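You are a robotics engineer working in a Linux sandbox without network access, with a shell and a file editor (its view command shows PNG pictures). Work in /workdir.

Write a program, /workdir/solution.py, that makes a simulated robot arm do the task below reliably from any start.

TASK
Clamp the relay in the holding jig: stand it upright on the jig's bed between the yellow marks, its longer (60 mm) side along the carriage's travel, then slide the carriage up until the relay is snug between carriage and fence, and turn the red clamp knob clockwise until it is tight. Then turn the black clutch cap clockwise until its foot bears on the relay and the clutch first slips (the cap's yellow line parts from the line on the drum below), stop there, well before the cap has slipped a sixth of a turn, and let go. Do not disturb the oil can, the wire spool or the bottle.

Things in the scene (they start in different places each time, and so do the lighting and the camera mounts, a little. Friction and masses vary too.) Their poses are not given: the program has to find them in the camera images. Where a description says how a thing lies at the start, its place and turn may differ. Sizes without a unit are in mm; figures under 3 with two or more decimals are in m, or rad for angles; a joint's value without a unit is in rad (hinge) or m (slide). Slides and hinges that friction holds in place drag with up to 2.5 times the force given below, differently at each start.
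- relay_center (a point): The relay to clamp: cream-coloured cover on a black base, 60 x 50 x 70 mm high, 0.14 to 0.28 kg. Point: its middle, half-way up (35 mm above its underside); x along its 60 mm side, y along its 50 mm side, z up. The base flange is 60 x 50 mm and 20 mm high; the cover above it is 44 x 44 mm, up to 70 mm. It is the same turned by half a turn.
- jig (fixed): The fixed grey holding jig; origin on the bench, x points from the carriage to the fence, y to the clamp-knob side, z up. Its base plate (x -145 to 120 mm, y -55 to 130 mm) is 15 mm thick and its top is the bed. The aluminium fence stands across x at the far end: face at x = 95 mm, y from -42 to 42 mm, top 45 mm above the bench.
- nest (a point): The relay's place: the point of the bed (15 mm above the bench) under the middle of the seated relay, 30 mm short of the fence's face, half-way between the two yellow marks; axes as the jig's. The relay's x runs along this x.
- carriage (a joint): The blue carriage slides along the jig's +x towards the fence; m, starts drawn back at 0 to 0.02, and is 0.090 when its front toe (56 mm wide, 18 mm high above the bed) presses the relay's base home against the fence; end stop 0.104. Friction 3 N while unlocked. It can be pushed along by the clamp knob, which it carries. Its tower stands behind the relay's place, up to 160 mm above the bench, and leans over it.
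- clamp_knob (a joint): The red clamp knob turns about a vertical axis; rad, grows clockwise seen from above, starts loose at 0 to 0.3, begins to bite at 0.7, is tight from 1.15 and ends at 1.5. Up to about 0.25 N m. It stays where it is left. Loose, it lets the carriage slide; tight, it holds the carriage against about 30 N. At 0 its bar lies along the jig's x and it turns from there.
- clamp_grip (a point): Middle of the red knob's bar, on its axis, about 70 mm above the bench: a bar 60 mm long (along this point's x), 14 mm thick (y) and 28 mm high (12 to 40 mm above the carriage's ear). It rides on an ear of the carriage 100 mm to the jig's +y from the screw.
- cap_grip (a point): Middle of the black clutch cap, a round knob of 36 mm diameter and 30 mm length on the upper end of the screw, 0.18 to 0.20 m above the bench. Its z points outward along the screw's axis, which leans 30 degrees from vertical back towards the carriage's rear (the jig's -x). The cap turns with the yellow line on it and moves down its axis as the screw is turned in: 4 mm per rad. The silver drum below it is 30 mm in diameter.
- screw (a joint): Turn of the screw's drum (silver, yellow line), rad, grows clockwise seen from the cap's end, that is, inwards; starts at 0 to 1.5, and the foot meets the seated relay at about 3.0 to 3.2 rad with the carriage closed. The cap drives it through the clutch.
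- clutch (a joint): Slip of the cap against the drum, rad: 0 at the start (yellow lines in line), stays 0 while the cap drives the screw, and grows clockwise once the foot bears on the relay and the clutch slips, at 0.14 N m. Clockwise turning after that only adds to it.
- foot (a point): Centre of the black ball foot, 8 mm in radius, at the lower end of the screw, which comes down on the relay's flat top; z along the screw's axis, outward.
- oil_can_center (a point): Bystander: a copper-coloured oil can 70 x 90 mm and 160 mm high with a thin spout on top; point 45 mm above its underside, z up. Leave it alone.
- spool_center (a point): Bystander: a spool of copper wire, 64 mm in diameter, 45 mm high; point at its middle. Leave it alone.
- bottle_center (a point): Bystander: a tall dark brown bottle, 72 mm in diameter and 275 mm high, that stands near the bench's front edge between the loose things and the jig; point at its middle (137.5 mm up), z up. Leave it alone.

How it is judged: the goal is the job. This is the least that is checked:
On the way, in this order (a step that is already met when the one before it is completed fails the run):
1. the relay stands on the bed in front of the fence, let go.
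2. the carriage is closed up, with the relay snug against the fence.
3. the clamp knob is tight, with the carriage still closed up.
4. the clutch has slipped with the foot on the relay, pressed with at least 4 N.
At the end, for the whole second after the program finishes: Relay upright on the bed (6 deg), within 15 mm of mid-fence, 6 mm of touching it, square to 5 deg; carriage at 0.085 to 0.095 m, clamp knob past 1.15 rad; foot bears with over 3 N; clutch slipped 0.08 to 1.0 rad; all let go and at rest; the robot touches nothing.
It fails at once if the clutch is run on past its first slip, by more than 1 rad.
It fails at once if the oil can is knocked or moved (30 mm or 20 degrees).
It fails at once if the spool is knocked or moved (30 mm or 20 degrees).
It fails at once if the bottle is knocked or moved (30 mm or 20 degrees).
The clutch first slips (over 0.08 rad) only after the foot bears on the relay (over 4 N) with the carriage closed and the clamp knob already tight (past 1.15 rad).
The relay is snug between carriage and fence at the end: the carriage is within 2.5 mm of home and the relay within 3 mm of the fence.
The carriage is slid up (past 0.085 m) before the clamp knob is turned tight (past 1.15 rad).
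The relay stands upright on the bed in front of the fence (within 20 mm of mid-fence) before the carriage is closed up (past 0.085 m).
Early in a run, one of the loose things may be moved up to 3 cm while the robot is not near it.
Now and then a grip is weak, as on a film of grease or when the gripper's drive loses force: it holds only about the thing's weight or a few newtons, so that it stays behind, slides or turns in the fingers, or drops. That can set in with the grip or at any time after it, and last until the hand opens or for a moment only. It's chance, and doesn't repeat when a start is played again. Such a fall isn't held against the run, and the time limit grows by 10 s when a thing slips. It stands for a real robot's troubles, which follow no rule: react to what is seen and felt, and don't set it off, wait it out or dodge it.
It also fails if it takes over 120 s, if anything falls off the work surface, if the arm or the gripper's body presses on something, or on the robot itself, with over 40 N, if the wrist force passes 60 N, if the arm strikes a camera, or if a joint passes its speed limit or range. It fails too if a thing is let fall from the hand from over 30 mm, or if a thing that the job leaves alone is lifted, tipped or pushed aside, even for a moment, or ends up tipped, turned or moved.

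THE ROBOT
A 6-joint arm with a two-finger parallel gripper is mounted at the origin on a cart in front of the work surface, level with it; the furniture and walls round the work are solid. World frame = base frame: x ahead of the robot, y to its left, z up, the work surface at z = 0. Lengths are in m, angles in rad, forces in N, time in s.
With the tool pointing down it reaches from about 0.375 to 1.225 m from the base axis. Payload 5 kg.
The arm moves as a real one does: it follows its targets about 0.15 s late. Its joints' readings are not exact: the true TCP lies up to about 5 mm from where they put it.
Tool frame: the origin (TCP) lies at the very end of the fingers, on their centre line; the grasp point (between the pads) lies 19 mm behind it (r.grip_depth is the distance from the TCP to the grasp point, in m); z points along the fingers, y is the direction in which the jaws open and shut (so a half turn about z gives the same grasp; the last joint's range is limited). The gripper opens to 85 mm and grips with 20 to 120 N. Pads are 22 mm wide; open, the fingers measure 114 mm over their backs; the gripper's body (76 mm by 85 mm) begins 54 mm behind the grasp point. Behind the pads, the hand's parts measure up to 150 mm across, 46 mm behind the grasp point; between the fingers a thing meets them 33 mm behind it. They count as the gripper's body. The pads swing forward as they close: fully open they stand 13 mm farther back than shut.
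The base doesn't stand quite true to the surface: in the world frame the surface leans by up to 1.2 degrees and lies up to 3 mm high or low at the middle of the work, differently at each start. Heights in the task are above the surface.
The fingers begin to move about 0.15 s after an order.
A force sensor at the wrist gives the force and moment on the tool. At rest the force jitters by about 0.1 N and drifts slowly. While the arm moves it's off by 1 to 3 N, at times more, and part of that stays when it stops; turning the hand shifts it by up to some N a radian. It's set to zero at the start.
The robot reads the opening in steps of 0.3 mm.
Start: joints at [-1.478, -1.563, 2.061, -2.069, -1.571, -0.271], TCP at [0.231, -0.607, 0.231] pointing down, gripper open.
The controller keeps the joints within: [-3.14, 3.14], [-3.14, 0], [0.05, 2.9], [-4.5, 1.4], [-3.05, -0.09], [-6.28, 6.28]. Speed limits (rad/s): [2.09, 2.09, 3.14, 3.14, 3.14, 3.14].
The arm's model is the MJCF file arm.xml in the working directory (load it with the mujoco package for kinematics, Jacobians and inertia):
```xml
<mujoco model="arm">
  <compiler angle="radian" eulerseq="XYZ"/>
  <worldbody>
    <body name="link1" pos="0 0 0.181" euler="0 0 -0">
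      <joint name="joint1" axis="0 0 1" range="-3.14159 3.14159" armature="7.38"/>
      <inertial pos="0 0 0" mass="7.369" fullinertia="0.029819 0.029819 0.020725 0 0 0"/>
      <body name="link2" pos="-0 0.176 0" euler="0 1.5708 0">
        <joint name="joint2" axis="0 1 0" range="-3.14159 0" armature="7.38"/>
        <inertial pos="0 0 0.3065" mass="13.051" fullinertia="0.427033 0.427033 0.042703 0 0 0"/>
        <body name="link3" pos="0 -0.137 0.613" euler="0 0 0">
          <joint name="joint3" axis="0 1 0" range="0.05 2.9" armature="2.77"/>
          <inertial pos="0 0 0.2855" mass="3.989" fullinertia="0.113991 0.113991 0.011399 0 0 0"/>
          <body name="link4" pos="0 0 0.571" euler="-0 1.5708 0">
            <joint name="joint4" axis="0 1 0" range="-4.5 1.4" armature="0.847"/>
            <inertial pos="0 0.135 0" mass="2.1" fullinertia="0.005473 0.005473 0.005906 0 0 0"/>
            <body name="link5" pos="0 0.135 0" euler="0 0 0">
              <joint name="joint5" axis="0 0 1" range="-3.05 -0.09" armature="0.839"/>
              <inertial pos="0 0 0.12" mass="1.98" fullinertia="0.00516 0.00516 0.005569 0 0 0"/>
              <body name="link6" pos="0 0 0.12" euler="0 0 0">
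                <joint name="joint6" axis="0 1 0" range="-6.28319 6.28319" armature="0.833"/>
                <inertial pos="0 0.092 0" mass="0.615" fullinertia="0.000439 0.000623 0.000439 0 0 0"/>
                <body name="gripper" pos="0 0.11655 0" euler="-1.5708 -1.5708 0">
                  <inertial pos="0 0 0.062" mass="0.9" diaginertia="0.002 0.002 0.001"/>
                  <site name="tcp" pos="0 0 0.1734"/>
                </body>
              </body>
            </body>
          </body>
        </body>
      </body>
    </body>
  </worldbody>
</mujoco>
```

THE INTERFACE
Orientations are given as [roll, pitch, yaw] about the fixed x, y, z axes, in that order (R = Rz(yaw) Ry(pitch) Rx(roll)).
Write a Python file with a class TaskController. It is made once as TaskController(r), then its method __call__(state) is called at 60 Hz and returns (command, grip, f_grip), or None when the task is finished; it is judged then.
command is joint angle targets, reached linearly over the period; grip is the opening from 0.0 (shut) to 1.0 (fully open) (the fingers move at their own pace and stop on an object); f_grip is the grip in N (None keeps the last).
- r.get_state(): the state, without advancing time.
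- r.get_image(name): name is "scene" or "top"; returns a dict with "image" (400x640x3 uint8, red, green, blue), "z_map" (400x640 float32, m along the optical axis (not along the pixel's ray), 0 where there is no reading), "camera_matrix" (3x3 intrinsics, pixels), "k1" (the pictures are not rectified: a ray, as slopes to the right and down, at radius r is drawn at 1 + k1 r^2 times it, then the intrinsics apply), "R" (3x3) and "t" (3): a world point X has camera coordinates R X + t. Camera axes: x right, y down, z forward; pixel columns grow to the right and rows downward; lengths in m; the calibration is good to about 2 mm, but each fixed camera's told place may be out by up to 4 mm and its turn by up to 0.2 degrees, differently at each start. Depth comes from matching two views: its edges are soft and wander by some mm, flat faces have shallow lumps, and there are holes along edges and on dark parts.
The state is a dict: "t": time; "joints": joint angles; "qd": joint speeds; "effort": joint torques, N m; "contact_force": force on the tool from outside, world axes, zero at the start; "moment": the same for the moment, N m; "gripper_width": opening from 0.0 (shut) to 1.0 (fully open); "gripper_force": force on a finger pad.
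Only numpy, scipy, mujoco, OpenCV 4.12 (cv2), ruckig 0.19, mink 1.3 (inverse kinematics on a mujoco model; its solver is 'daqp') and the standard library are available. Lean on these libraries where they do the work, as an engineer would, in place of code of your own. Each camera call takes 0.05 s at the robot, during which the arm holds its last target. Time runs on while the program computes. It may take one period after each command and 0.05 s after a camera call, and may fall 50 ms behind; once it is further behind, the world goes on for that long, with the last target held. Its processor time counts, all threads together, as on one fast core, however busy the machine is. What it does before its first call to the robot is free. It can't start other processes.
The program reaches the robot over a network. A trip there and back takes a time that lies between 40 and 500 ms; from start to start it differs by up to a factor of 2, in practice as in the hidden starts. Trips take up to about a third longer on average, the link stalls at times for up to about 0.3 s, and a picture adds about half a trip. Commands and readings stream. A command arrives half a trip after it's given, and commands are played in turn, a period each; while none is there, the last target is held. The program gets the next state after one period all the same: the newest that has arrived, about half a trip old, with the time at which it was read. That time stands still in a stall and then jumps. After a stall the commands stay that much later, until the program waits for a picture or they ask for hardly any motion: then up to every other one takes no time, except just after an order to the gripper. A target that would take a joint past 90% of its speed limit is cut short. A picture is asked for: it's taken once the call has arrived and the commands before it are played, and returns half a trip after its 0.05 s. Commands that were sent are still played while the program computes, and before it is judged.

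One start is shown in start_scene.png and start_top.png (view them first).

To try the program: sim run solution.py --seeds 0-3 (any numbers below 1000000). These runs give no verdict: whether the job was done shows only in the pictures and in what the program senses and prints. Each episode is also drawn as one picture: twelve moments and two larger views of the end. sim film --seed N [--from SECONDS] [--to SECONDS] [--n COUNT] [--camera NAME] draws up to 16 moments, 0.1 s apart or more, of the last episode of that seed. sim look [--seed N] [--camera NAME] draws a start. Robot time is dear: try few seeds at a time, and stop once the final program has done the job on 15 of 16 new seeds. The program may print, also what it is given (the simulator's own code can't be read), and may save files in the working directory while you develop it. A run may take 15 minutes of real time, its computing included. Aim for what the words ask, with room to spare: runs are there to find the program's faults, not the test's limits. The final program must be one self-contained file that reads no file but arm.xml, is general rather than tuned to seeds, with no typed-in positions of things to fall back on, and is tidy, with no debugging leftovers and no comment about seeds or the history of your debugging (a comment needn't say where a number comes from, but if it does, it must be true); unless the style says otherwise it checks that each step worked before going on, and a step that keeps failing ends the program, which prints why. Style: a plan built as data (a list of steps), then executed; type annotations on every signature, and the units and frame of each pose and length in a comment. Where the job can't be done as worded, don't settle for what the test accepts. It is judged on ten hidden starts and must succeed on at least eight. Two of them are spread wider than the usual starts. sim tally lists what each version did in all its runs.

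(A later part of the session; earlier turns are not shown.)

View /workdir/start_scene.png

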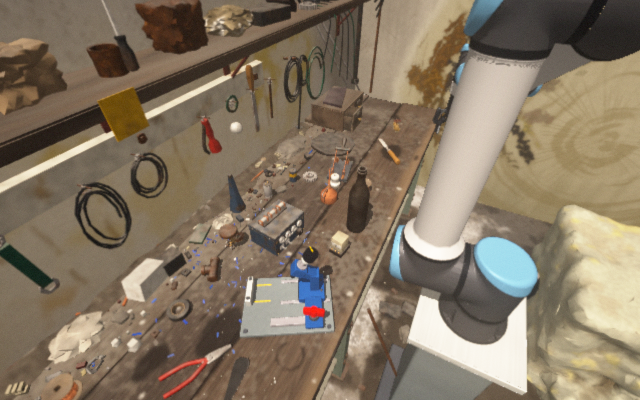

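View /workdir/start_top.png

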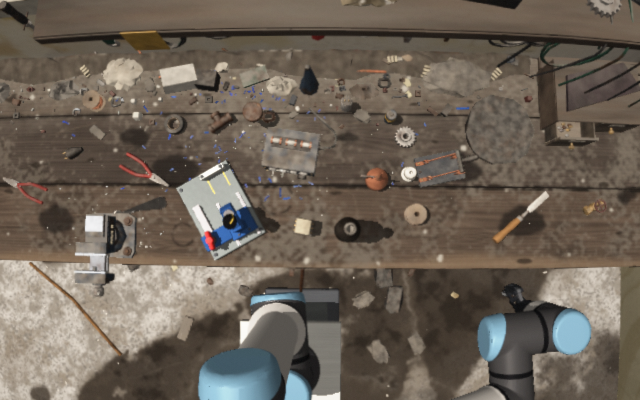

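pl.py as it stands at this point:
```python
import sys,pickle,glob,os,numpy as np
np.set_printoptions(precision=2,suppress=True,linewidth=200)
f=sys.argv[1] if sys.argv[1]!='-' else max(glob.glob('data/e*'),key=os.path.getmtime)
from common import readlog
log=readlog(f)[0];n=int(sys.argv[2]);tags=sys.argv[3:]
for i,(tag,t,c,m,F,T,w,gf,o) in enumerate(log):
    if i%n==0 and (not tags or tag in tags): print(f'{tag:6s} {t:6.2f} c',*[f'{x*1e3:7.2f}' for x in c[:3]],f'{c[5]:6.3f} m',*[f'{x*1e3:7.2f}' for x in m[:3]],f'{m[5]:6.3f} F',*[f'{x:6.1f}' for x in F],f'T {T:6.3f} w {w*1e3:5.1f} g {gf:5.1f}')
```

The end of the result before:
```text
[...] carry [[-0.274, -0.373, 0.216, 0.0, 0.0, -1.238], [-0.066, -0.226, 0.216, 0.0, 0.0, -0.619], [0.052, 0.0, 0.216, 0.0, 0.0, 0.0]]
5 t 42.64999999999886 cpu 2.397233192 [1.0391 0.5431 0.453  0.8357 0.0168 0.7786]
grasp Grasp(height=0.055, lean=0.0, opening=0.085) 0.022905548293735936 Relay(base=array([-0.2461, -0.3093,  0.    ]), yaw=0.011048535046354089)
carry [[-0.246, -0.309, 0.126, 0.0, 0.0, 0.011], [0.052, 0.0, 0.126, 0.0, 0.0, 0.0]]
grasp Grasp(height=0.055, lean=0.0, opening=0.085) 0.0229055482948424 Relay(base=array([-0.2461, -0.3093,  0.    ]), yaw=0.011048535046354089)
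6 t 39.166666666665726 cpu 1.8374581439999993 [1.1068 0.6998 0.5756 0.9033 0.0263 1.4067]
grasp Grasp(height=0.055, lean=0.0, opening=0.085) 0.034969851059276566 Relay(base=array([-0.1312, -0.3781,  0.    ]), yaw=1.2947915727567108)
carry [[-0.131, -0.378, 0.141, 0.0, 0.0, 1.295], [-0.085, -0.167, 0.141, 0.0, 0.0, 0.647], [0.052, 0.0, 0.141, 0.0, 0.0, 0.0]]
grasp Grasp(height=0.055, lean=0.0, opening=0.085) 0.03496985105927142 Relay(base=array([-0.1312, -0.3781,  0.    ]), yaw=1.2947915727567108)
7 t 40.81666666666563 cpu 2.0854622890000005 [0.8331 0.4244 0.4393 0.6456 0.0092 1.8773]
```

```bash
cd /workdir; sim run dev.py --seeds 2;  python pl.py - 12 slide tighten turn
```

```text
seed 2: ran (93.58 s, 0.77 s of it while the program computed)
  peaks (forces smoothed over 0.04 s; joint_speed as a share of its limit): {'wrist_N': 40.47, 'joint_speed': 0.66}
  printed:
    data/e611611606.pkl
      1.3 s  done: survey
      4.7 s  done: approach the relay
    grasp Grasp(height=0.055, lean=0.0, opening=0.085) 0.020515746279133093 Relay(base=array([-0.0209, -0.4548,  0.    ]), yaw=-0.577298861419417)
      8.8 s  done: pick the relay
    carry [[-0.021, -0.455, 0.171, 0.0, 0.0, -0.577], [-0.039, -0.219, 0.171, 0.0, 0.0, -0.289], [0.052, 0.0, 0.171, 0.0, 0.0, 0.0]]
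     13.1 s  done: carry the relay
    aside 0.0008128089180665897 [ 0.0534 -0.0004  0.0502]
    placed [0.0556 0.0034 0.015 ] 0.0019522041692263431 [ 0.0534 -0.0004  0.0502]
     26.3 s  failed: stand the relay on the bed: the relay stands at x 56, y 3 mm, turned by 0 degrees
     30.3 s  done: approach the relay
    grasp Grasp(height=0.055, lean=0.0, opening=0.085) 0.021181648886064247 Relay(base=array([0.0556, 0.0035, 0.015 ]), yaw=-0.001852425608507254)
     34.4 s  done: pick the relay
    carry [[0.056, 0.003, 0.111, 0.0, 0.0, -0.002], [0.052, 0.0, 0.111, 0.0, 0.0, 0.0]]
     36.0 s  done: carry the relay
    aside 0.001006888162745398 [ 0.0533 -0.0004  0.0513]
    placed [0.0538 0.0023 0.015 ] 0.005191101006482601 [ 0.0539 -0.0016  0.0514]
     51.5 s  done: stand the relay on the bed
    held knob Knob(x=-0.08805241767202925, angle=0.2856596924351583) [-0.09    0.0999  0.0565]
    home -0.002322820950033065 [-0.0077  0.1003  0.0568] [-16.9759  -0.7698  -1.1487]
     71.5 s  done: slide the carriage up
    tight [-0.01    0.1001  0.0569] 0.29317747637314506
    knob Knob(x=-0.011093627645901685, angle=1.3642983282074892)
     78.8 s  done: tighten the knob
    cap 2.729012345957389 1.1582160191624922
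    cap seen 3.607110491218803 [(array([ 3.6062,  0.0001, -0.    ]), 0.09399861354432928), (array([ 3.608 ,  0.002 , -0.0011]), 0.16535985898494385)]
     91.9 s  done: turn the cap until the clutch slips
seed 2 drawn, picture: /workdir/pics/film_15_2.png
1 run
slide   51.58 c  -90.55  100.68  250.00  1.317 m  -90.57  103.94  250.00  1.317 F   -0.4   -0.1    1.7 T  0.008 w  72.0 g   0.0
slide   51.77 c  -90.55  100.00  246.83  1.317 m  -90.54  103.93  250.00  1.317 F   -0.3   -0.1    1.7 T  0.006 w  72.0 g   0.0
slide   51.98 c  -90.55  100.00  212.52  1.317 m  -90.57  103.26  249.99  1.317 F   -0.3    0.3    1.8 T  0.006 w  74.3 g   0.0
slide   52.18 c  -90.55  100.00  172.54  1.317 m  -90.52  100.29  249.77  1.317 F   -0.1   -0.1    2.0 T  0.008 w  85.1 g   0.0
slide   52.38 c  -90.55  100.00  132.56  1.317 m  -90.19   99.99  239.37  1.317 F   -0.6    0.1    3.0 T  0.005 w  85.1 g   0.0
slide   52.60 c  -90.55  100.00   92.58  1.317 m  -90.22   99.93  200.50  1.317 F   -0.7    0.1    2.2 T  0.006 w  85.1 g   0.0
slide   52.76 c  -90.55  100.00   58.82  1.317 m  -90.24   99.93  169.05  1.317 F   -1.2    0.1    1.6 T  0.006 w  85.1 g   0.0
slide   52.97 c  -90.55  100.00   56.00  1.317 m  -90.18   99.92  130.46  1.317 F   -0.3   -0.3    2.0 T  0.005 w  85.1 g   0.0
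slide   53.20 c  -90.55  100.00   56.00  1.317 m  -90.23   99.92   84.13  1.317 F   -0.1   -0.1    1.9 T  0.006 w  85.1 g   0.0
slide   53.39 c  -90.55  100.00   56.00  1.317 m  -90.82  100.02   59.21  1.317 F   -0.8   -0.1    0.7 T  0.008 w  85.1 g   0.0
slide   53.58 c  -90.55  100.00   56.00  1.317 m  -90.65  100.01   56.13  1.317 F   -0.5    0.0    1.4 T  0.009 w  85.1 g   0.0
slide   53.80 c  -90.55  100.00   56.01  1.317 m  -90.55   99.99   56.01  1.317 F    0.0    0.1    0.2 T -0.001 w  85.1 g   0.0
slide   54.00 c  -90.55  100.00   56.00  1.317 m  -90.56  100.00   55.99  1.317 F    0.0    0.0    0.2 T  0.000 w  85.1 g   0.0
slide   54.16 c  -90.57  100.00   56.03  1.317 m  -90.57  100.00   56.03  1.317 F   -0.0    0.1    0.2 T -0.001 w  79.4 g   0.0
slide   54.38 c  -90.56  100.00   56.01  1.317 m  -90.54   99.99   56.02  1.317 F   -0.0    0.1    0.3 T -0.000 w  73.3 g   0.0
slide   54.59 c  -90.56   99.99   56.01  1.317 m  -90.56   99.99   56.01  1.317 F   -0.0    0.0    0.3 T -0.001 w  71.0 g   0.0
slide   54.79 c  -90.57  100.00   56.02  1.317 m  -90.57  100.01   56.01  1.317 F   -0.0    0.1    0.2 T  0.001 w  69.0 g   0.0
slide   54.96 c  -90.56  100.00   56.01  1.317 m  -90.55  100.00   56.01  1.317 F   -0.1    0.1    0.2 T  0.001 w  67.3 g   0.0
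slide   55.19 c  -90.56   99.99   56.01  1.317 m  -90.56   99.98   56.01  1.317 F    0.0    0.1    0.2 T  0.001 w  64.6 g   0.0
slide   55.40 c  -90.56  100.01   56.02  1.317 m  -90.59  100.01   56.01  1.317 F   -0.0    0.1    0.3 T -0.001 w  62.2 g   0.0
slide   55.59 c  -90.42   99.96   56.10  1.317 m  -90.30   99.93   56.16  1.317 F    2.0   -0.4    1.1 T -0.009 w  60.2 g   1.6
slide   55.79 c  -90.08   99.88   56.39  1.317 m  -90.05   99.87   56.44  1.317 F   -1.9    0.4   10.5 T -0.105 w  59.2 g  40.7
slide   55.86 c  -90.06   99.88   56.44  1.317 m  -90.06   99.88   56.44  1.317 F   -1.9    0.3   10.3 T -0.103 w  59.2 g  40.7
slide   56.17 c  -90.02   99.86   56.45  1.317 m  -90.02   99.85   56.46  1.317 F   -3.0    0.4    9.5 T -0.104 w  59.2 g  40.8
slide   56.94 c  -86.25   99.86   56.46  1.317 m  -88.06   99.83   56.52  1.317 F   -2.8    0.3    5.7 T -0.095 w  59.2 g  41.8
slide   57.12 c  -76.32   99.86   56.46  1.317 m  -88.07   99.85   56.52  1.317 F   -2.7    0.2    5.1 T -0.093 w  59.2 g  41.8
slide   57.34 c  -66.33   99.86   56.46  1.317 m  -88.04   99.85   56.51  1.317 F   -2.8    0.3    5.3 T -0.097 w  59.2 g  41.8
slide   57.54 c  -56.34   99.86   56.46  1.317 m  -83.41   99.88   56.51  1.317 F   -4.6    0.8    7.2 T -0.095 w  59.2 g  41.8
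slide   57.74 c  -46.36   99.86   56.46  1.317 m  -73.89   99.92   56.45  1.317 F   -4.3    1.3    5.7 T -0.098 w  59.2 g  41.8
slide   57.96 c  -36.37   99.86   56.46  1.317 m  -63.11   99.95   56.47  1.317 F   -4.4    1.7    5.8 T -0.107 w  59.2 g  41.8
slide   58.14 c  -26.38   99.86   56.46  1.317 m  -53.90   99.96   56.49  1.317 F   -4.2    2.8    6.2 T -0.106 w  59.2 g  41.8
slide   58.37 c  -16.40   99.86   56.46  1.317 m  -43.71  100.00   56.47  1.317 F   -3.8    3.5    5.8 T -0.104 w  59.2 g  41.9
slide   58.53 c  -29.21   99.58   58.13  1.317 m  -37.10  100.04   56.49  1.317 F   -4.4    3.4    6.7 T -0.105 w  59.2 g  41.9
slide   58.74 c  -25.09   99.53   58.64  1.317 m  -26.90  100.09   56.46  1.317 F   -4.2    4.6    6.3 T -0.108 w  59.2 g  41.9
slide   58.95 c  -14.66   99.57   58.65  1.317 m  -16.70  100.11   56.47  1.317 F   -4.4    5.5    6.1 T -0.106 w  59.2 g  42.0
slide   59.17 c  -22.73   99.48   59.11  1.317 m  -28.65  100.03   57.01  1.317 F    1.6    2.5  -22.2 T -0.057 w  58.9 g  48.5
slide   59.33 c  -24.32   99.53   59.19  1.317 m  -27.03  100.10   57.00  1.317 F   -5.0    2.4  -20.4 T -0.055 w  58.9 g  49.7
slide   59.52 c  -15.68   99.56   59.22  1.317 m  -17.69  100.12   57.05  1.317 F   -3.6    3.6  -22.4 T -0.051 w  58.9 g  49.4
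slide   59.73 c  -19.89   99.49   59.40  1.317 m  -24.21  100.03   57.22  1.317 F    3.2    1.9  -34.7 T -0.021 w  58.9 g  51.2
slide   59.95 c  -21.91   99.57   59.35  1.317 m  -24.88  100.14   57.16  1.317 F   -4.1    1.0  -28.5 T -0.031 w  58.9 g  52.1
slide   60.17 c  -16.05   99.58   59.38  1.317 m  -19.14  100.12   57.19  1.317 F   -2.4    3.0  -31.5 T -0.023 w  58.9 g  51.6
slide   60.33 c  -18.52   99.51   59.48  1.317 m  -22.46  100.05   57.30  1.317 F    3.4    1.6  -39.1 T  0.001 w  58.9 g  52.0
slide   60.55 c  -20.23   99.60   59.38  1.317 m  -23.62  100.17   57.16  1.317 F   -2.0    0.6  -32.6 T -0.018 w  58.9 g  53.1
slide   60.73 c  -16.36   99.61   59.41  1.317 m  -19.59  100.16   57.23  1.317 F   -3.3    2.0  -32.0 T -0.018 w  58.9 g  53.0
slide   60.97 c  -17.49   99.53   59.48  1.317 m  -21.56  100.07   57.29  1.317 F    3.5    1.3  -40.0 T  0.014 w  58.9 g  52.1
slide   61.15 c  -18.42   99.62   59.39  1.317 m  -21.81  100.19   57.16  1.317 F   -2.1    0.3  -33.6 T -0.012 w  58.9 g  53.1
slide   61.37 c  -16.01   99.61   59.41  1.317 m  -19.49  100.15   57.22  1.317 F   -2.9    1.6  -32.5 T -0.018 w  58.9 g  53.0
slide   61.52 c  -16.59   99.54   59.48  1.317 m  -20.47  100.10   57.28  1.317 F    3.6    0.8  -40.3 T  0.023 w  58.9 g  52.1
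slide   61.73 c  -16.83   99.64   59.40  1.317 m  -20.35  100.19   57.20  1.317 F   -2.6    0.3  -32.8 T -0.015 w  58.9 g  53.0
slide   61.94 c  -15.55   99.62   59.41  1.317 m  -18.97  100.15   57.23  1.317 F   -3.8    1.5  -31.8 T -0.022 w  58.9 g  53.0
slide   62.15 c  -15.76   99.56   59.47  1.317 m  -19.41  100.12   57.28  1.317 F    3.3    0.6  -39.7 T  0.029 w  58.9 g  52.2
slide   62.34 c  -15.74   99.63   59.41  1.317 m  -19.25  100.19   57.19  1.317 F   -1.3    0.7  -34.0 T -0.005 w  58.9 g  52.9
slide   62.52 c  -14.94   99.63   59.41  1.317 m  -18.42  100.18   57.22  1.317 F   -3.7    1.2  -31.6 T -0.023 w  58.9 g  53.0
slide   62.73 c  -14.87   99.61   59.43  1.317 m  -18.45  100.15   57.24  1.317 F   -1.0    1.0  -35.0 T -0.005 w  58.9 g  52.8
slide   62.96 c  -14.68   99.65   59.40  1.317 m  -18.15  100.19   57.22  1.317 F   -3.9    0.9  -31.0 T -0.023 w  58.9 g  52.9
slide   63.17 c  -14.17   99.66   59.40  1.317 m  -17.68  100.20   57.21  1.317 F   -3.8    1.0  -31.2 T -0.017 w  58.9 g  52.9
slide   63.38 c  -14.06   99.65   59.40  1.317 m  -17.62  100.21   57.21  1.317 F   -3.9    1.0  -31.3 T -0.021 w  58.9 g  52.9
slide   63.54 c  -13.75   99.67   59.40  1.317 m  -17.22  100.22   57.21  1.317 F   -3.8    0.7  -30.9 T -0.019 w  58.9 g  52.9
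slide   63.71 c  -13.38   99.66   59.40  1.317 m  -16.92  100.20   57.20  1.317 F   -3.9    0.6  -30.9 T -0.018 w  58.9 g  52.9
slide   63.97 c  -13.17   99.67   59.40  1.317 m  -16.69  100.22   57.21  1.317 F   -3.9    0.7  -30.9 T -0.017 w  58.9 g  52.9
slide   64.15 c  -12.81   99.66   59.40  1.317 m  -16.33  100.21   57.21  1.317 F   -3.9    0.6  -31.0 T -0.016 w  58.9 g  52.9
slide   64.37 c  -12.53   99.67   59.40  1.317 m  -16.07  100.22   57.20  1.317 F   -4.0    0.7  -30.9 T -0.018 w  58.9 g  52.9
slide   64.53 c  -12.26   99.67   59.40  1.317 m  -15.79  100.19   57.20  1.317 F   -3.9    0.5  -30.9 T -0.018 w  58.9 g  52.9
slide   64.76 c  -11.93   99.67   59.39  1.317 m  -15.46  100.20   57.20  1.317 F   -3.9    0.6  -30.9 T -0.018 w  58.9 g  52.9
slide   64.97 c  -11.64   99.67   59.40  1.317 m  -15.17  100.21   57.21  1.317 F   -4.0    0.5  -30.8 T -0.019 w  58.9 g  52.9
slide   65.17 c  -11.38   99.68   59.39  1.317 m  -14.90  100.23   57.19  1.317 F   -4.5    0.5  -30.3 T -0.022 w  58.9 g  53.0
slide   65.37 c  -11.03   99.68   59.40  1.317 m  -14.54  100.21   57.20  1.317 F   -4.5    0.7  -30.4 T -0.018 w  58.9 g  53.0
slide   65.53 c  -10.79   99.68   59.39  1.317 m  -14.32  100.23   57.18  1.317 F   -4.6    0.7  -30.3 T -0.018 w  58.9 g  53.0
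slide   65.77 c  -10.44   99.68   59.39  1.317 m  -13.97  100.21   57.20  1.317 F   -4.5    0.7  -30.3 T -0.020 w  58.9 g  53.0
slide   65.97 c  -10.17   99.69   59.39  1.317 m  -13.72  100.23   57.19  1.317 F   -4.5    0.7  -30.4 T -0.019 w  58.9 g  53.0
slide   66.15 c   -9.90   99.68   59.39  1.317 m  -13.40  100.22   57.19  1.317 F   -4.5    0.7  -30.4 T -0.020 w  58.9 g  53.0
slide   66.38 c   -9.54   99.69   59.39  1.317 m  -13.07  100.24   57.19  1.317 F   -4.5    0.7  -30.2 T -0.019 w  58.9 g  53.0
slide   66.57 c   -9.31   99.69   59.39  1.317 m  -12.87  100.23   57.19  1.317 F   -4.5    0.7  -30.3 T -0.018 w  58.9 g  53.0
slide   66.77 c   -9.03   99.69   59.39  1.317 m  -12.53  100.23   57.19  1.317 F   -4.5    0.7  -30.4 T -0.020 w  58.9 g  53.0
slide   66.96 c   -8.65   99.69   59.40  1.317 m  -12.17  100.22   57.21  1.317 F   -4.6    0.8  -30.4 T -0.019 w  58.9 g  53.0
slide   67.17 c   -8.43   99.69   59.39  1.317 m  -11.96  100.23   57.20  1.317 F   -4.6    0.8  -30.2 T -0.019 w  58.9 g  53.0
slide   67.29 c   -8.20   99.70   59.39  1.317 m  -11.72  100.24   57.19  1.317 F   -4.5    0.8  -30.3 T -0.019 w  58.9 g  53.0
slide   67.57 c   -7.76   99.70   59.39  1.317 m  -11.29  100.23   57.19  1.317 F   -4.6    0.9  -30.3 T -0.020 w  58.9 g  53.0
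slide   67.78 c   -7.56   99.71   59.38  1.317 m  -11.12  100.26   57.19  1.317 F   -4.6    0.8  -30.1 T -0.022 w  58.9 g  53.0
slide   67.94 c   -7.31   99.71   59.40  1.317 m  -10.84  100.23   57.21  1.317 F   -4.4    0.8  -30.2 T -0.021 w  58.9 g  53.0
slide   68.13 c   -6.95   99.71   59.39  1.317 m  -10.48  100.25   57.20  1.317 F   -4.6    0.8  -30.1 T -0.020 w  58.9 g  53.0
slide   68.37 c   -6.66   99.71   59.39  1.317 m  -10.19  100.24   57.20  1.317 F   -4.5    0.7  -30.1 T -0.019 w  58.9 g  53.0
slide   68.57 c   -6.38   99.71   59.39  1.317 m   -9.89  100.24   57.19  1.317 F   -4.5    0.7  -30.2 T -0.018 w  58.9 g  53.0
slide   68.77 c   -6.09   99.72   59.38  1.317 m   -9.55  100.26   57.18  1.317 F   -4.5    0.8  -30.1 T -0.019 w  58.9 g  53.0
slide   68.96 c   -5.78   99.72   59.38  1.317 m   -9.32  100.25   57.19  1.317 F   -4.5    0.8  -30.0 T -0.021 w  58.9 g  53.0
slide   69.16 c   -5.53   99.72   59.39  1.317 m   -9.01  100.26   57.19  1.317 F   -4.4    0.8  -30.1 T -0.023 w  58.9 g  53.0
slide   69.37 c   -5.16   99.72   59.38  1.317 m   -8.67  100.26   57.18  1.317 F   -4.5    0.7  -30.0 T -0.019 w  58.9 g  53.0
slide   69.52 c   -4.92   99.72   59.38  1.317 m   -8.49  100.25   57.18  1.317 F   -4.6    0.8  -30.0 T -0.021 w  58.9 g  53.0
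slide   69.75 c   -4.63   99.73   59.38  1.317 m   -8.14  100.27   57.17  1.317 F   -4.7    0.7  -29.9 T -0.019 w  58.9 g  53.0
slide   69.97 c   -4.25   99.73   59.38  1.317 m   -7.78  100.28   57.17  1.317 F   -4.6    0.8  -29.9 T -0.023 w  58.9 g  53.0
slide   70.17 c   -4.13   99.73   59.36  1.317 m   -7.70  100.26   57.15  1.317 F   -7.6    0.7  -26.9 T -0.033 w  58.9 g  53.5
slide   70.33 c   -4.00   99.74   59.31  1.317 m   -7.56  100.27   57.11  1.317 F  -12.5    0.5  -21.4 T -0.052 w  58.9 g  54.2
slide   70.54 c   -3.91   99.75   59.27  1.317 m   -7.50  100.28   57.05  1.317 F  -17.7    0.3  -15.8 T -0.065 w  58.9 g  54.9
slide   70.74 c   -3.88   99.76   59.25  1.317 m   -7.44  100.31   57.06  1.317 F  -19.7    0.2  -13.3 T -0.070 w  58.9 g  55.2
slide   70.97 c   -5.58  100.03   58.12  1.317 m   -7.41  100.30   57.00  1.317 F  -22.9   -0.0   -9.1 T -0.081 w  58.9 g  55.7
slide   71.17 c   -5.59  100.04   58.08  1.317 m   -7.37  100.31   56.98  1.317 F  -24.4   -0.1   -7.0 T -0.080 w  58.9 g  55.9
slide   71.34 c   -5.77  100.04   57.95  1.317 m   -7.61  100.31   56.83  1.317 F  -19.6   -0.6   -2.5 T -0.053 w  58.9 g  56.5
tighten  71.54 c   -8.39  100.07   57.78  1.287 m   -9.99  100.31   56.80  1.317 F  -16.9   -0.8   -0.8 T -0.048 w  58.9 g  56.6
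tighten  71.77 c   -8.47  100.08   57.71  1.197 m  -10.03  100.31   56.76  1.317 F  -17.0   -0.7    0.4 T -0.047 w  58.9 g  56.8
tighten  71.97 c   -8.52  100.05   57.69  1.107 m  -10.07  100.28   56.74  1.314 F  -15.7   -0.8    0.7 T  0.050 w  58.9 g  56.8
tighten  72.17 c   -8.53  100.05   57.69  1.017 m  -10.07  100.29   56.74  1.251 F  -14.1   -1.2    1.4 T  0.122 w  58.9 g  56.8
tighten  72.37 c   -8.55  100.04   57.67  0.927 m  -10.08  100.26   56.74  1.168 F  -13.7   -1.0    1.4 T  0.121 w  58.9 g  56.8
tighten  72.55 c   -8.55  100.03   57.67  0.837 m  -10.09  100.28   56.73  1.090 F  -13.3   -0.4    0.7 T  0.119 w  58.9 g  56.8
tighten  72.76 c   -8.53  100.02   57.67  0.747 m  -10.07  100.25   56.74  0.998 F  -13.1   -0.7    0.5 T  0.117 w  58.9 g  56.8
tighten  72.93 c   -8.54  100.02   57.68  0.657 m  -10.09  100.26   56.73  0.920 F  -13.3   -0.6    0.0 T  0.115 w  58.9 g  56.7
tighten  73.15 c   -8.53  100.00   57.68  0.567 m  -10.09  100.23   56.74  0.826 F  -13.0   -0.7    0.6 T  0.123 w  58.9 g  56.8
tighten  73.37 c   -8.52   99.99   57.70  0.477 m  -10.04  100.20   56.77  0.732 F  -13.5   -0.7    1.2 T  0.152 w  58.9 g  56.8
tighten  73.55 c   -8.50   99.98   57.71  0.387 m  -10.04  100.21   56.76  0.650 F  -13.8   -0.7    2.2 T  0.172 w  58.9 g  56.9
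tighten  73.74 c   -8.49   99.97   57.73  0.297 m  -10.03  100.20   56.80  0.563 F  -14.0   -0.9    2.2 T  0.198 w  58.9 g  57.0
tighten  73.96 c   -8.48   99.95   57.75  0.211 m  -10.01  100.18   56.81  0.466 F  -14.4   -0.9    3.1 T  0.225 w  58.9 g  57.0
tighten  74.17 c   -8.47   99.93   57.78  0.211 m  -10.00  100.14   56.86  0.372 F  -14.4   -0.9    3.3 T  0.250 w  58.9 g  57.1
tighten  74.33 c   -8.46   99.92   57.80  0.211 m   -9.99  100.14   56.86  0.297 F  -14.6   -0.6    3.6 T  0.277 w  58.9 g  57.2
tighten  74.56 c   -8.46   99.89   57.82  0.211 m   -9.99  100.12   56.88  0.219 F  -15.2   -0.8    3.7 T  0.290 w  58.9 g  57.2
tighten  74.72 c   -8.46   99.78   57.83  0.211 m   -9.98  100.00   56.90  0.212 F  -14.7   -0.6    3.2 T  0.293 w  58.9 g  57.1
tighten  74.96 c   -8.46   99.78   57.83  0.211 m  -10.01   99.99   56.89  0.211 F  -14.4   -0.5    2.6 T  0.278 w  58.9 g  57.1
tighten  75.12 c   -8.46   99.78   57.83  0.211 m  -10.00   99.99   56.91  0.211 F  -14.2   -0.2    2.2 T  0.233 w  58.9 g  57.0
tighten  75.33 c   -8.46   99.78   58.42  0.211 m   -8.53   99.79   57.78  0.211 F    0.5    0.1    0.7 T -0.010 w  70.0 g   0.0
tighten  75.56 c   -8.46   99.78   89.46  0.211 m   -8.45   99.78   57.84  0.211 F    0.1    0.1    0.3 T -0.008 w  70.0 g   0.0
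tighten  75.76 c   -8.46   99.78  149.03  0.211 m   -8.46   99.77   57.85  0.211 F    0.1    0.2    0.3 T -0.009 w  70.0 g   0.0
tighten  75.97 c   -8.46   99.78  208.97  0.211 m   -8.84   99.80   66.42  0.211 F    0.1   -0.2   -1.1 T -0.009 w  70.0 g   0.0
tighten  76.17 c   -8.46   99.78  248.05  0.211 m   -8.23   99.70  112.34  0.211 F    0.9    0.5   -0.6 T -0.008 w  70.0 g   0.0
tighten  76.35 c   -8.69   99.20  250.10  0.219 m   -7.88   99.66  166.64  0.211 F    0.7    0.1    0.4 T -0.006 w  70.0 g   0.0
tighten  76.57 c  -13.39   87.70  252.19  0.375 m   -7.72   99.66  227.53  0.211 F    0.2    0.3    1.9 T -0.006 w  70.0 g   0.0
tighten  76.76 c  -23.04   64.04  256.47  0.698 m   -8.07   99.70  248.46  0.211 F    0.4    0.4    1.3 T -0.010 w  70.0 g   0.0
tighten  76.93 c  -33.10   39.39  260.93  1.034 m   -9.50   96.89  250.41  0.251 F    0.8    0.7    0.1 T -0.028 w  59.9 g   0.0
tighten  77.16 c  -42.99   15.17  265.32  1.364 m  -15.87   80.92  253.47  0.468 F    0.6    0.2    0.5 T -0.013 w  59.9 g   0.0
tighten  77.34 c  -48.68    1.24  267.84  1.554 m  -24.61   59.61  257.27  0.757 F    0.6    0.8    0.7 T -0.004 w  59.9 g   0.0
tighten  77.57 c  -49.18    0.00  268.06  1.571 m  -35.95   31.96  262.29  1.133 F    0.9    0.1    0.2 T  0.004 w  59.9 g   0.0
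tighten  77.76 c  -49.18    0.00  268.06  1.571 m  -44.74   10.90  265.96  1.420 F   -0.1   -0.6    0.3 T  0.013 w  59.9 g   0.0
tighten  77.97 c  -49.18    0.00  268.06  1.571 m  -48.89    0.96  267.75  1.555 F   -0.4   -0.3   -0.3 T  0.008 w  59.9 g   0.0
tighten  78.13 c  -49.18    0.00  268.06  1.571 m  -49.18    0.05  267.98  1.569 F    0.0   -0.0   -0.2 T  0.000 w  59.9 g   0.0
turn    78.93 c  -49.15    0.00  268.00  1.571 m  -49.18    0.00  268.08  1.571 F   -0.0    0.0   -0.1 T  0.000 w  59.9 g   0.0
turn    79.11 c  -41.19    0.00  254.22  1.571 m  -49.17   -0.00  268.07  1.571 F   -0.1   -0.0   -0.1 T -0.000 w  59.9 g   0.0
turn    79.32 c  -29.20    0.00  233.46  1.571 m  -49.18   -0.02  268.06  1.571 F   -0.1    0.1   -0.1 T  0.001 w  59.9 g   0.0
turn    79.47 c  -17.22    0.00  212.69  1.571 m  -48.20   -0.00  266.62  1.571 F   -0.4    0.2    0.5 T -0.001 w  59.9 g   0.0
turn    79.70 c   -5.23    0.00  191.93  1.571 m  -37.87   -0.12  248.92  1.571 F   -0.2    0.2   -0.0 T -0.001 w  59.9 g   0.0
turn    79.93 c    0.82    0.00  181.46  1.571 m  -24.14   -0.10  224.87  1.571 F   -0.6   -0.2   -0.1 T -0.000 w  59.9 g   0.0
turn    80.13 c    0.82    0.00  181.46  1.571 m  -13.57   -0.04  206.52  1.571 F    0.0   -0.0   -0.4 T  0.003 w  59.9 g   0.0
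turn    80.31 c    0.82    0.00  181.46  1.571 m   -3.91   -0.08  189.75  1.571 F   -0.2   -0.5   -0.0 T -0.004 w  59.9 g   0.0
turn    80.53 c    0.82    0.00  181.46  1.571 m    0.54    0.01  181.74  1.571 F    0.2   -0.1    0.0 T  0.000 w  59.9 g   0.0
turn    80.74 c    0.79    0.01  181.46  1.571 m    0.79    0.02  181.45  1.571 F   -0.1    0.1    0.1 T -0.001 w  59.9 g   0.0
turn    80.93 c    0.81    0.00  181.46  1.571 m    0.82    0.00  181.47  1.571 F   -0.1    0.1    0.1 T -0.001 w  59.9 g   0.0
turn    81.09 c    0.81   -0.00  181.47  1.571 m    0.82    0.00  181.48  1.571 F   -0.1    0.2    0.1 T -0.001 w  59.9 g   0.0
turn    81.33 c    0.79    0.01  181.47  1.571 m    0.80    0.01  181.46  1.571 F   -0.1    0.1    0.1 T -0.002 w  46.4 g   0.0
turn    81.51 c    0.81    0.01  181.46  1.571 m    0.81   -0.00  181.46  1.571 F   -0.1    0.1    0.1 T -0.002 w  44.4 g   0.0
turn    81.73 c    0.81   -0.00  181.47  1.571 m    0.81    0.01  181.48  1.571 F   -0.1    0.1    0.1 T -0.001 w  42.1 g   0.0
turn    81.92 c    0.80    0.02  181.46  1.571 m    0.80    0.01  181.46  1.571 F   -0.0    0.1   -0.0 T -0.001 w  40.0 g   0.0
turn    82.12 c    0.81    0.01  181.47  1.571 m    0.82    0.00  181.48  1.571 F   -0.1    0.1    0.1 T -0.002 w  37.7 g   0.0
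turn    82.33 c    0.86   -0.01  181.54  1.571 m    0.89   -0.03  181.59  1.571 F    0.1    0.1    1.2 T -0.001 w  35.7 g   8.6
turn    82.50 c    0.93   -0.05  181.69  1.571 m    0.93   -0.05  181.67  1.571 F   -2.2    0.4    3.7 T -0.006 w  35.0 g  29.5
turn    82.71 c    0.94   -0.05  181.69  1.571 m    0.95   -0.08  181.71  1.571 F   -2.2    0.3    3.7 T -0.005 w  35.0 g  29.5
turn    82.89 c    0.96   -0.06  181.72  1.571 m    0.96   -0.06  181.72  1.571 F   -2.1    0.3    3.2 T -0.004 w  35.0 g  29.5
turn    83.10 c    1.14   -0.06  181.47  1.487 m    0.97   -0.06  181.77  1.571 F   -1.5    0.3    1.9 T -0.001 w  35.0 g  29.6
turn    83.33 c    1.34   -0.07  181.13  1.387 m    0.98   -0.07  181.78  1.571 F   -1.5    0.4    1.7 T -0.001 w  35.0 g  29.6
turn    83.46 c    1.55   -0.06  180.80  1.287 m    1.01   -0.07  181.77  1.563 F   -1.5    0.4    1.5 T  0.032 w  35.0 g  29.7
turn    83.71 c    1.76   -0.05  180.47  1.187 m    1.21   -0.05  181.42  1.461 F   -1.0    1.0    1.2 T  0.053 w  35.0 g  29.7
turn    83.91 c    1.97   -0.05  180.13  1.087 m    1.42   -0.04  181.09  1.362 F   -0.5    0.5    0.9 T  0.047 w  35.0 g  29.8
turn    84.13 c    2.17   -0.05  179.81  0.987 m    1.64   -0.03  180.71  1.250 F   -0.1    0.6    0.7 T  0.052 w  35.0 g  29.8
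turn    84.33 c    2.38   -0.04  179.46  0.887 m    1.80   -0.03  180.47  1.180 F    0.1    0.4    0.3 T  0.049 w  35.0 g  29.9
turn    84.52 c    2.59   -0.05  179.12  0.787 m    1.97   -0.05  180.19  1.099 F    0.4    0.4    0.1 T  0.053 w  35.0 g  29.9
turn    84.72 c    2.80   -0.05  178.79  0.687 m    2.18   -0.03  179.88  1.000 F    0.8   -0.1   -0.0 T  0.052 w  35.0 g  29.9
turn    84.94 c    3.02   -0.05  178.45  0.587 m    2.41   -0.05  179.47  0.887 F    0.9    0.0   -0.8 T  0.055 w  35.0 g  30.0
turn    85.12 c    3.22   -0.07  178.12  0.487 m    2.61   -0.08  179.20  0.795 F    1.5    0.1   -0.4 T  0.055 w  35.0 g  30.0
turn    85.33 c    3.44   -0.07  177.79  0.387 m    2.83   -0.08  178.87  0.695 F    1.6    0.1   -0.7 T  0.055 w  35.0 g  30.0
turn    85.54 c    3.65   -0.09  177.44  0.287 m    3.06   -0.09  178.49  0.587 F    1.4   -0.2   -0.6 T  0.053 w  35.0 g  30.0
turn    85.74 c    3.86   -0.10  177.11  0.187 m    3.27   -0.11  178.16  0.487 F    1.9   -0.1   -1.0 T  0.057 w  35.0 g  30.1
turn    85.90 c    4.06   -0.11  176.76  0.087 m    3.43   -0.12  177.87  0.408 F    1.7   -0.4   -1.1 T  0.052 w  35.0 g  30.1
turn    86.12 c    4.28   -0.13  176.42 -0.013 m    3.65   -0.13  177.50  0.300 F    1.8   -0.3   -1.2 T  0.050 w  35.0 g  30.1
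turn    86.32 c    4.49   -0.15  176.08 -0.113 m    3.86   -0.16  177.16  0.200 F    2.3   -0.4   -0.9 T  0.054 w  35.0 g  30.1
turn    86.52 c    4.69   -0.16  175.74 -0.213 m    4.08   -0.15  176.83  0.100 F    2.2   -1.1   -0.8 T  0.053 w  35.0 g  30.1
turn    86.71 c    4.90   -0.18  175.40 -0.313 m    4.27   -0.18  176.49  0.004 F    2.0   -1.2   -1.1 T  0.053 w  35.0 g  30.1
turn    86.92 c    4.61   -0.20  175.89 -0.413 m    4.48   -0.22  176.10 -0.105 F    2.1   -0.8   -1.1 T  0.056 w  35.0 g  30.1
turn    87.08 c    4.61   -0.22  175.90 -0.513 m    4.63   -0.22  175.84 -0.180 F    1.9   -0.6   -1.3 T  0.055 w  35.0 g  30.1
turn    87.28 c    4.81   -0.24  175.55 -0.613 m    4.84   -0.24  175.47 -0.284 F    2.1   -1.0   -1.4 T  0.056 w  35.0 g  30.1
turn    87.52 c    4.62   -0.21  175.26 -0.713 m    4.46   -0.17  175.22 -0.401 F    9.7   -1.7  -11.9 T  0.120 w  35.0 g  32.1
turn    87.71 c    4.25   -0.10  175.15 -0.813 m    4.27   -0.10  175.14 -0.496 F   16.5   -2.9  -19.6 T  0.172 w  35.0 g  32.5
turn    87.92 c    4.47   -0.10  174.97 -0.879 m    4.52   -0.11  174.94 -0.601 F   14.0   -1.9  -16.0 T  0.170 w  35.0 g  33.0
turn    88.12 c    4.48   -0.18  174.81 -0.879 m    4.45   -0.19  174.79 -0.701 F   13.2   -2.3  -14.2 T  0.173 w  35.0 g  33.0
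turn    88.31 c    4.17   -0.06  174.68 -0.879 m    4.15   -0.04  174.67 -0.796 F   16.7   -3.0  -16.8 T  0.169 w  35.0 g  32.7
turn    88.53 c    4.37   -0.09  174.65 -0.879 m    4.43   -0.12  174.62 -0.872 F   13.0   -2.4  -12.2 T  0.167 w  35.0 g  33.3
turn    88.71 c    4.40   -0.12  174.63 -0.879 m    4.37   -0.16  174.58 -0.879 F   12.4   -2.2  -10.8 T  0.163 w  35.0 g  33.4
turn    88.91 c    4.40   -0.12  174.63 -0.879 m    4.23   -0.09  174.50 -0.879 F   14.2   -2.7  -11.9 T  0.168 w  35.0 g  33.3
turn    89.11 c    4.40   -0.12  174.63 -0.879 m    4.42   -0.12  174.53 -0.879 F   11.9   -2.1   -9.7 T  0.151 w  35.3 g  13.4
turn    89.31 c    4.28   -0.12  174.85 -0.879 m    4.38   -0.10  174.59 -0.879 F    0.4   -0.1    0.5 T -0.012 w  59.9 g   0.0
turn    89.51 c   -9.13   -0.12  198.07 -0.879 m    4.42   -0.12  174.64 -0.879 F    0.4   -0.1    0.4 T -0.011 w  59.9 g   0.0
turn    89.72 c  -38.41   -0.12  248.79 -0.879 m    4.41   -0.13  174.65 -0.879 F    0.4   -0.1    0.4 T -0.013 w  59.9 g   0.0
turn    89.92 c  -53.11   -0.12  274.25 -0.879 m    0.32   -0.16  181.12 -0.879 F    1.4   -0.4   -1.0 T -0.010 w  59.9 g   0.0
turn    90.10 c  -53.33   -0.12  274.63 -0.879 m  -16.24   -0.36  210.39 -0.879 F    1.7   -0.2   -0.4 T -0.010 w  59.9 g   0.0
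turn    90.31 c  -53.33   -0.12  274.63 -0.879 m  -42.91   -0.55  258.07 -0.879 F   -0.3    0.3    1.0 T -0.013 w  59.9 g   0.0
turn    90.48 c  -53.33   -0.12  274.63 -0.879 m  -52.06   -0.27  273.38 -0.879 F    0.1   -0.3    1.2 T -0.010 w  59.9 g   0.0
```

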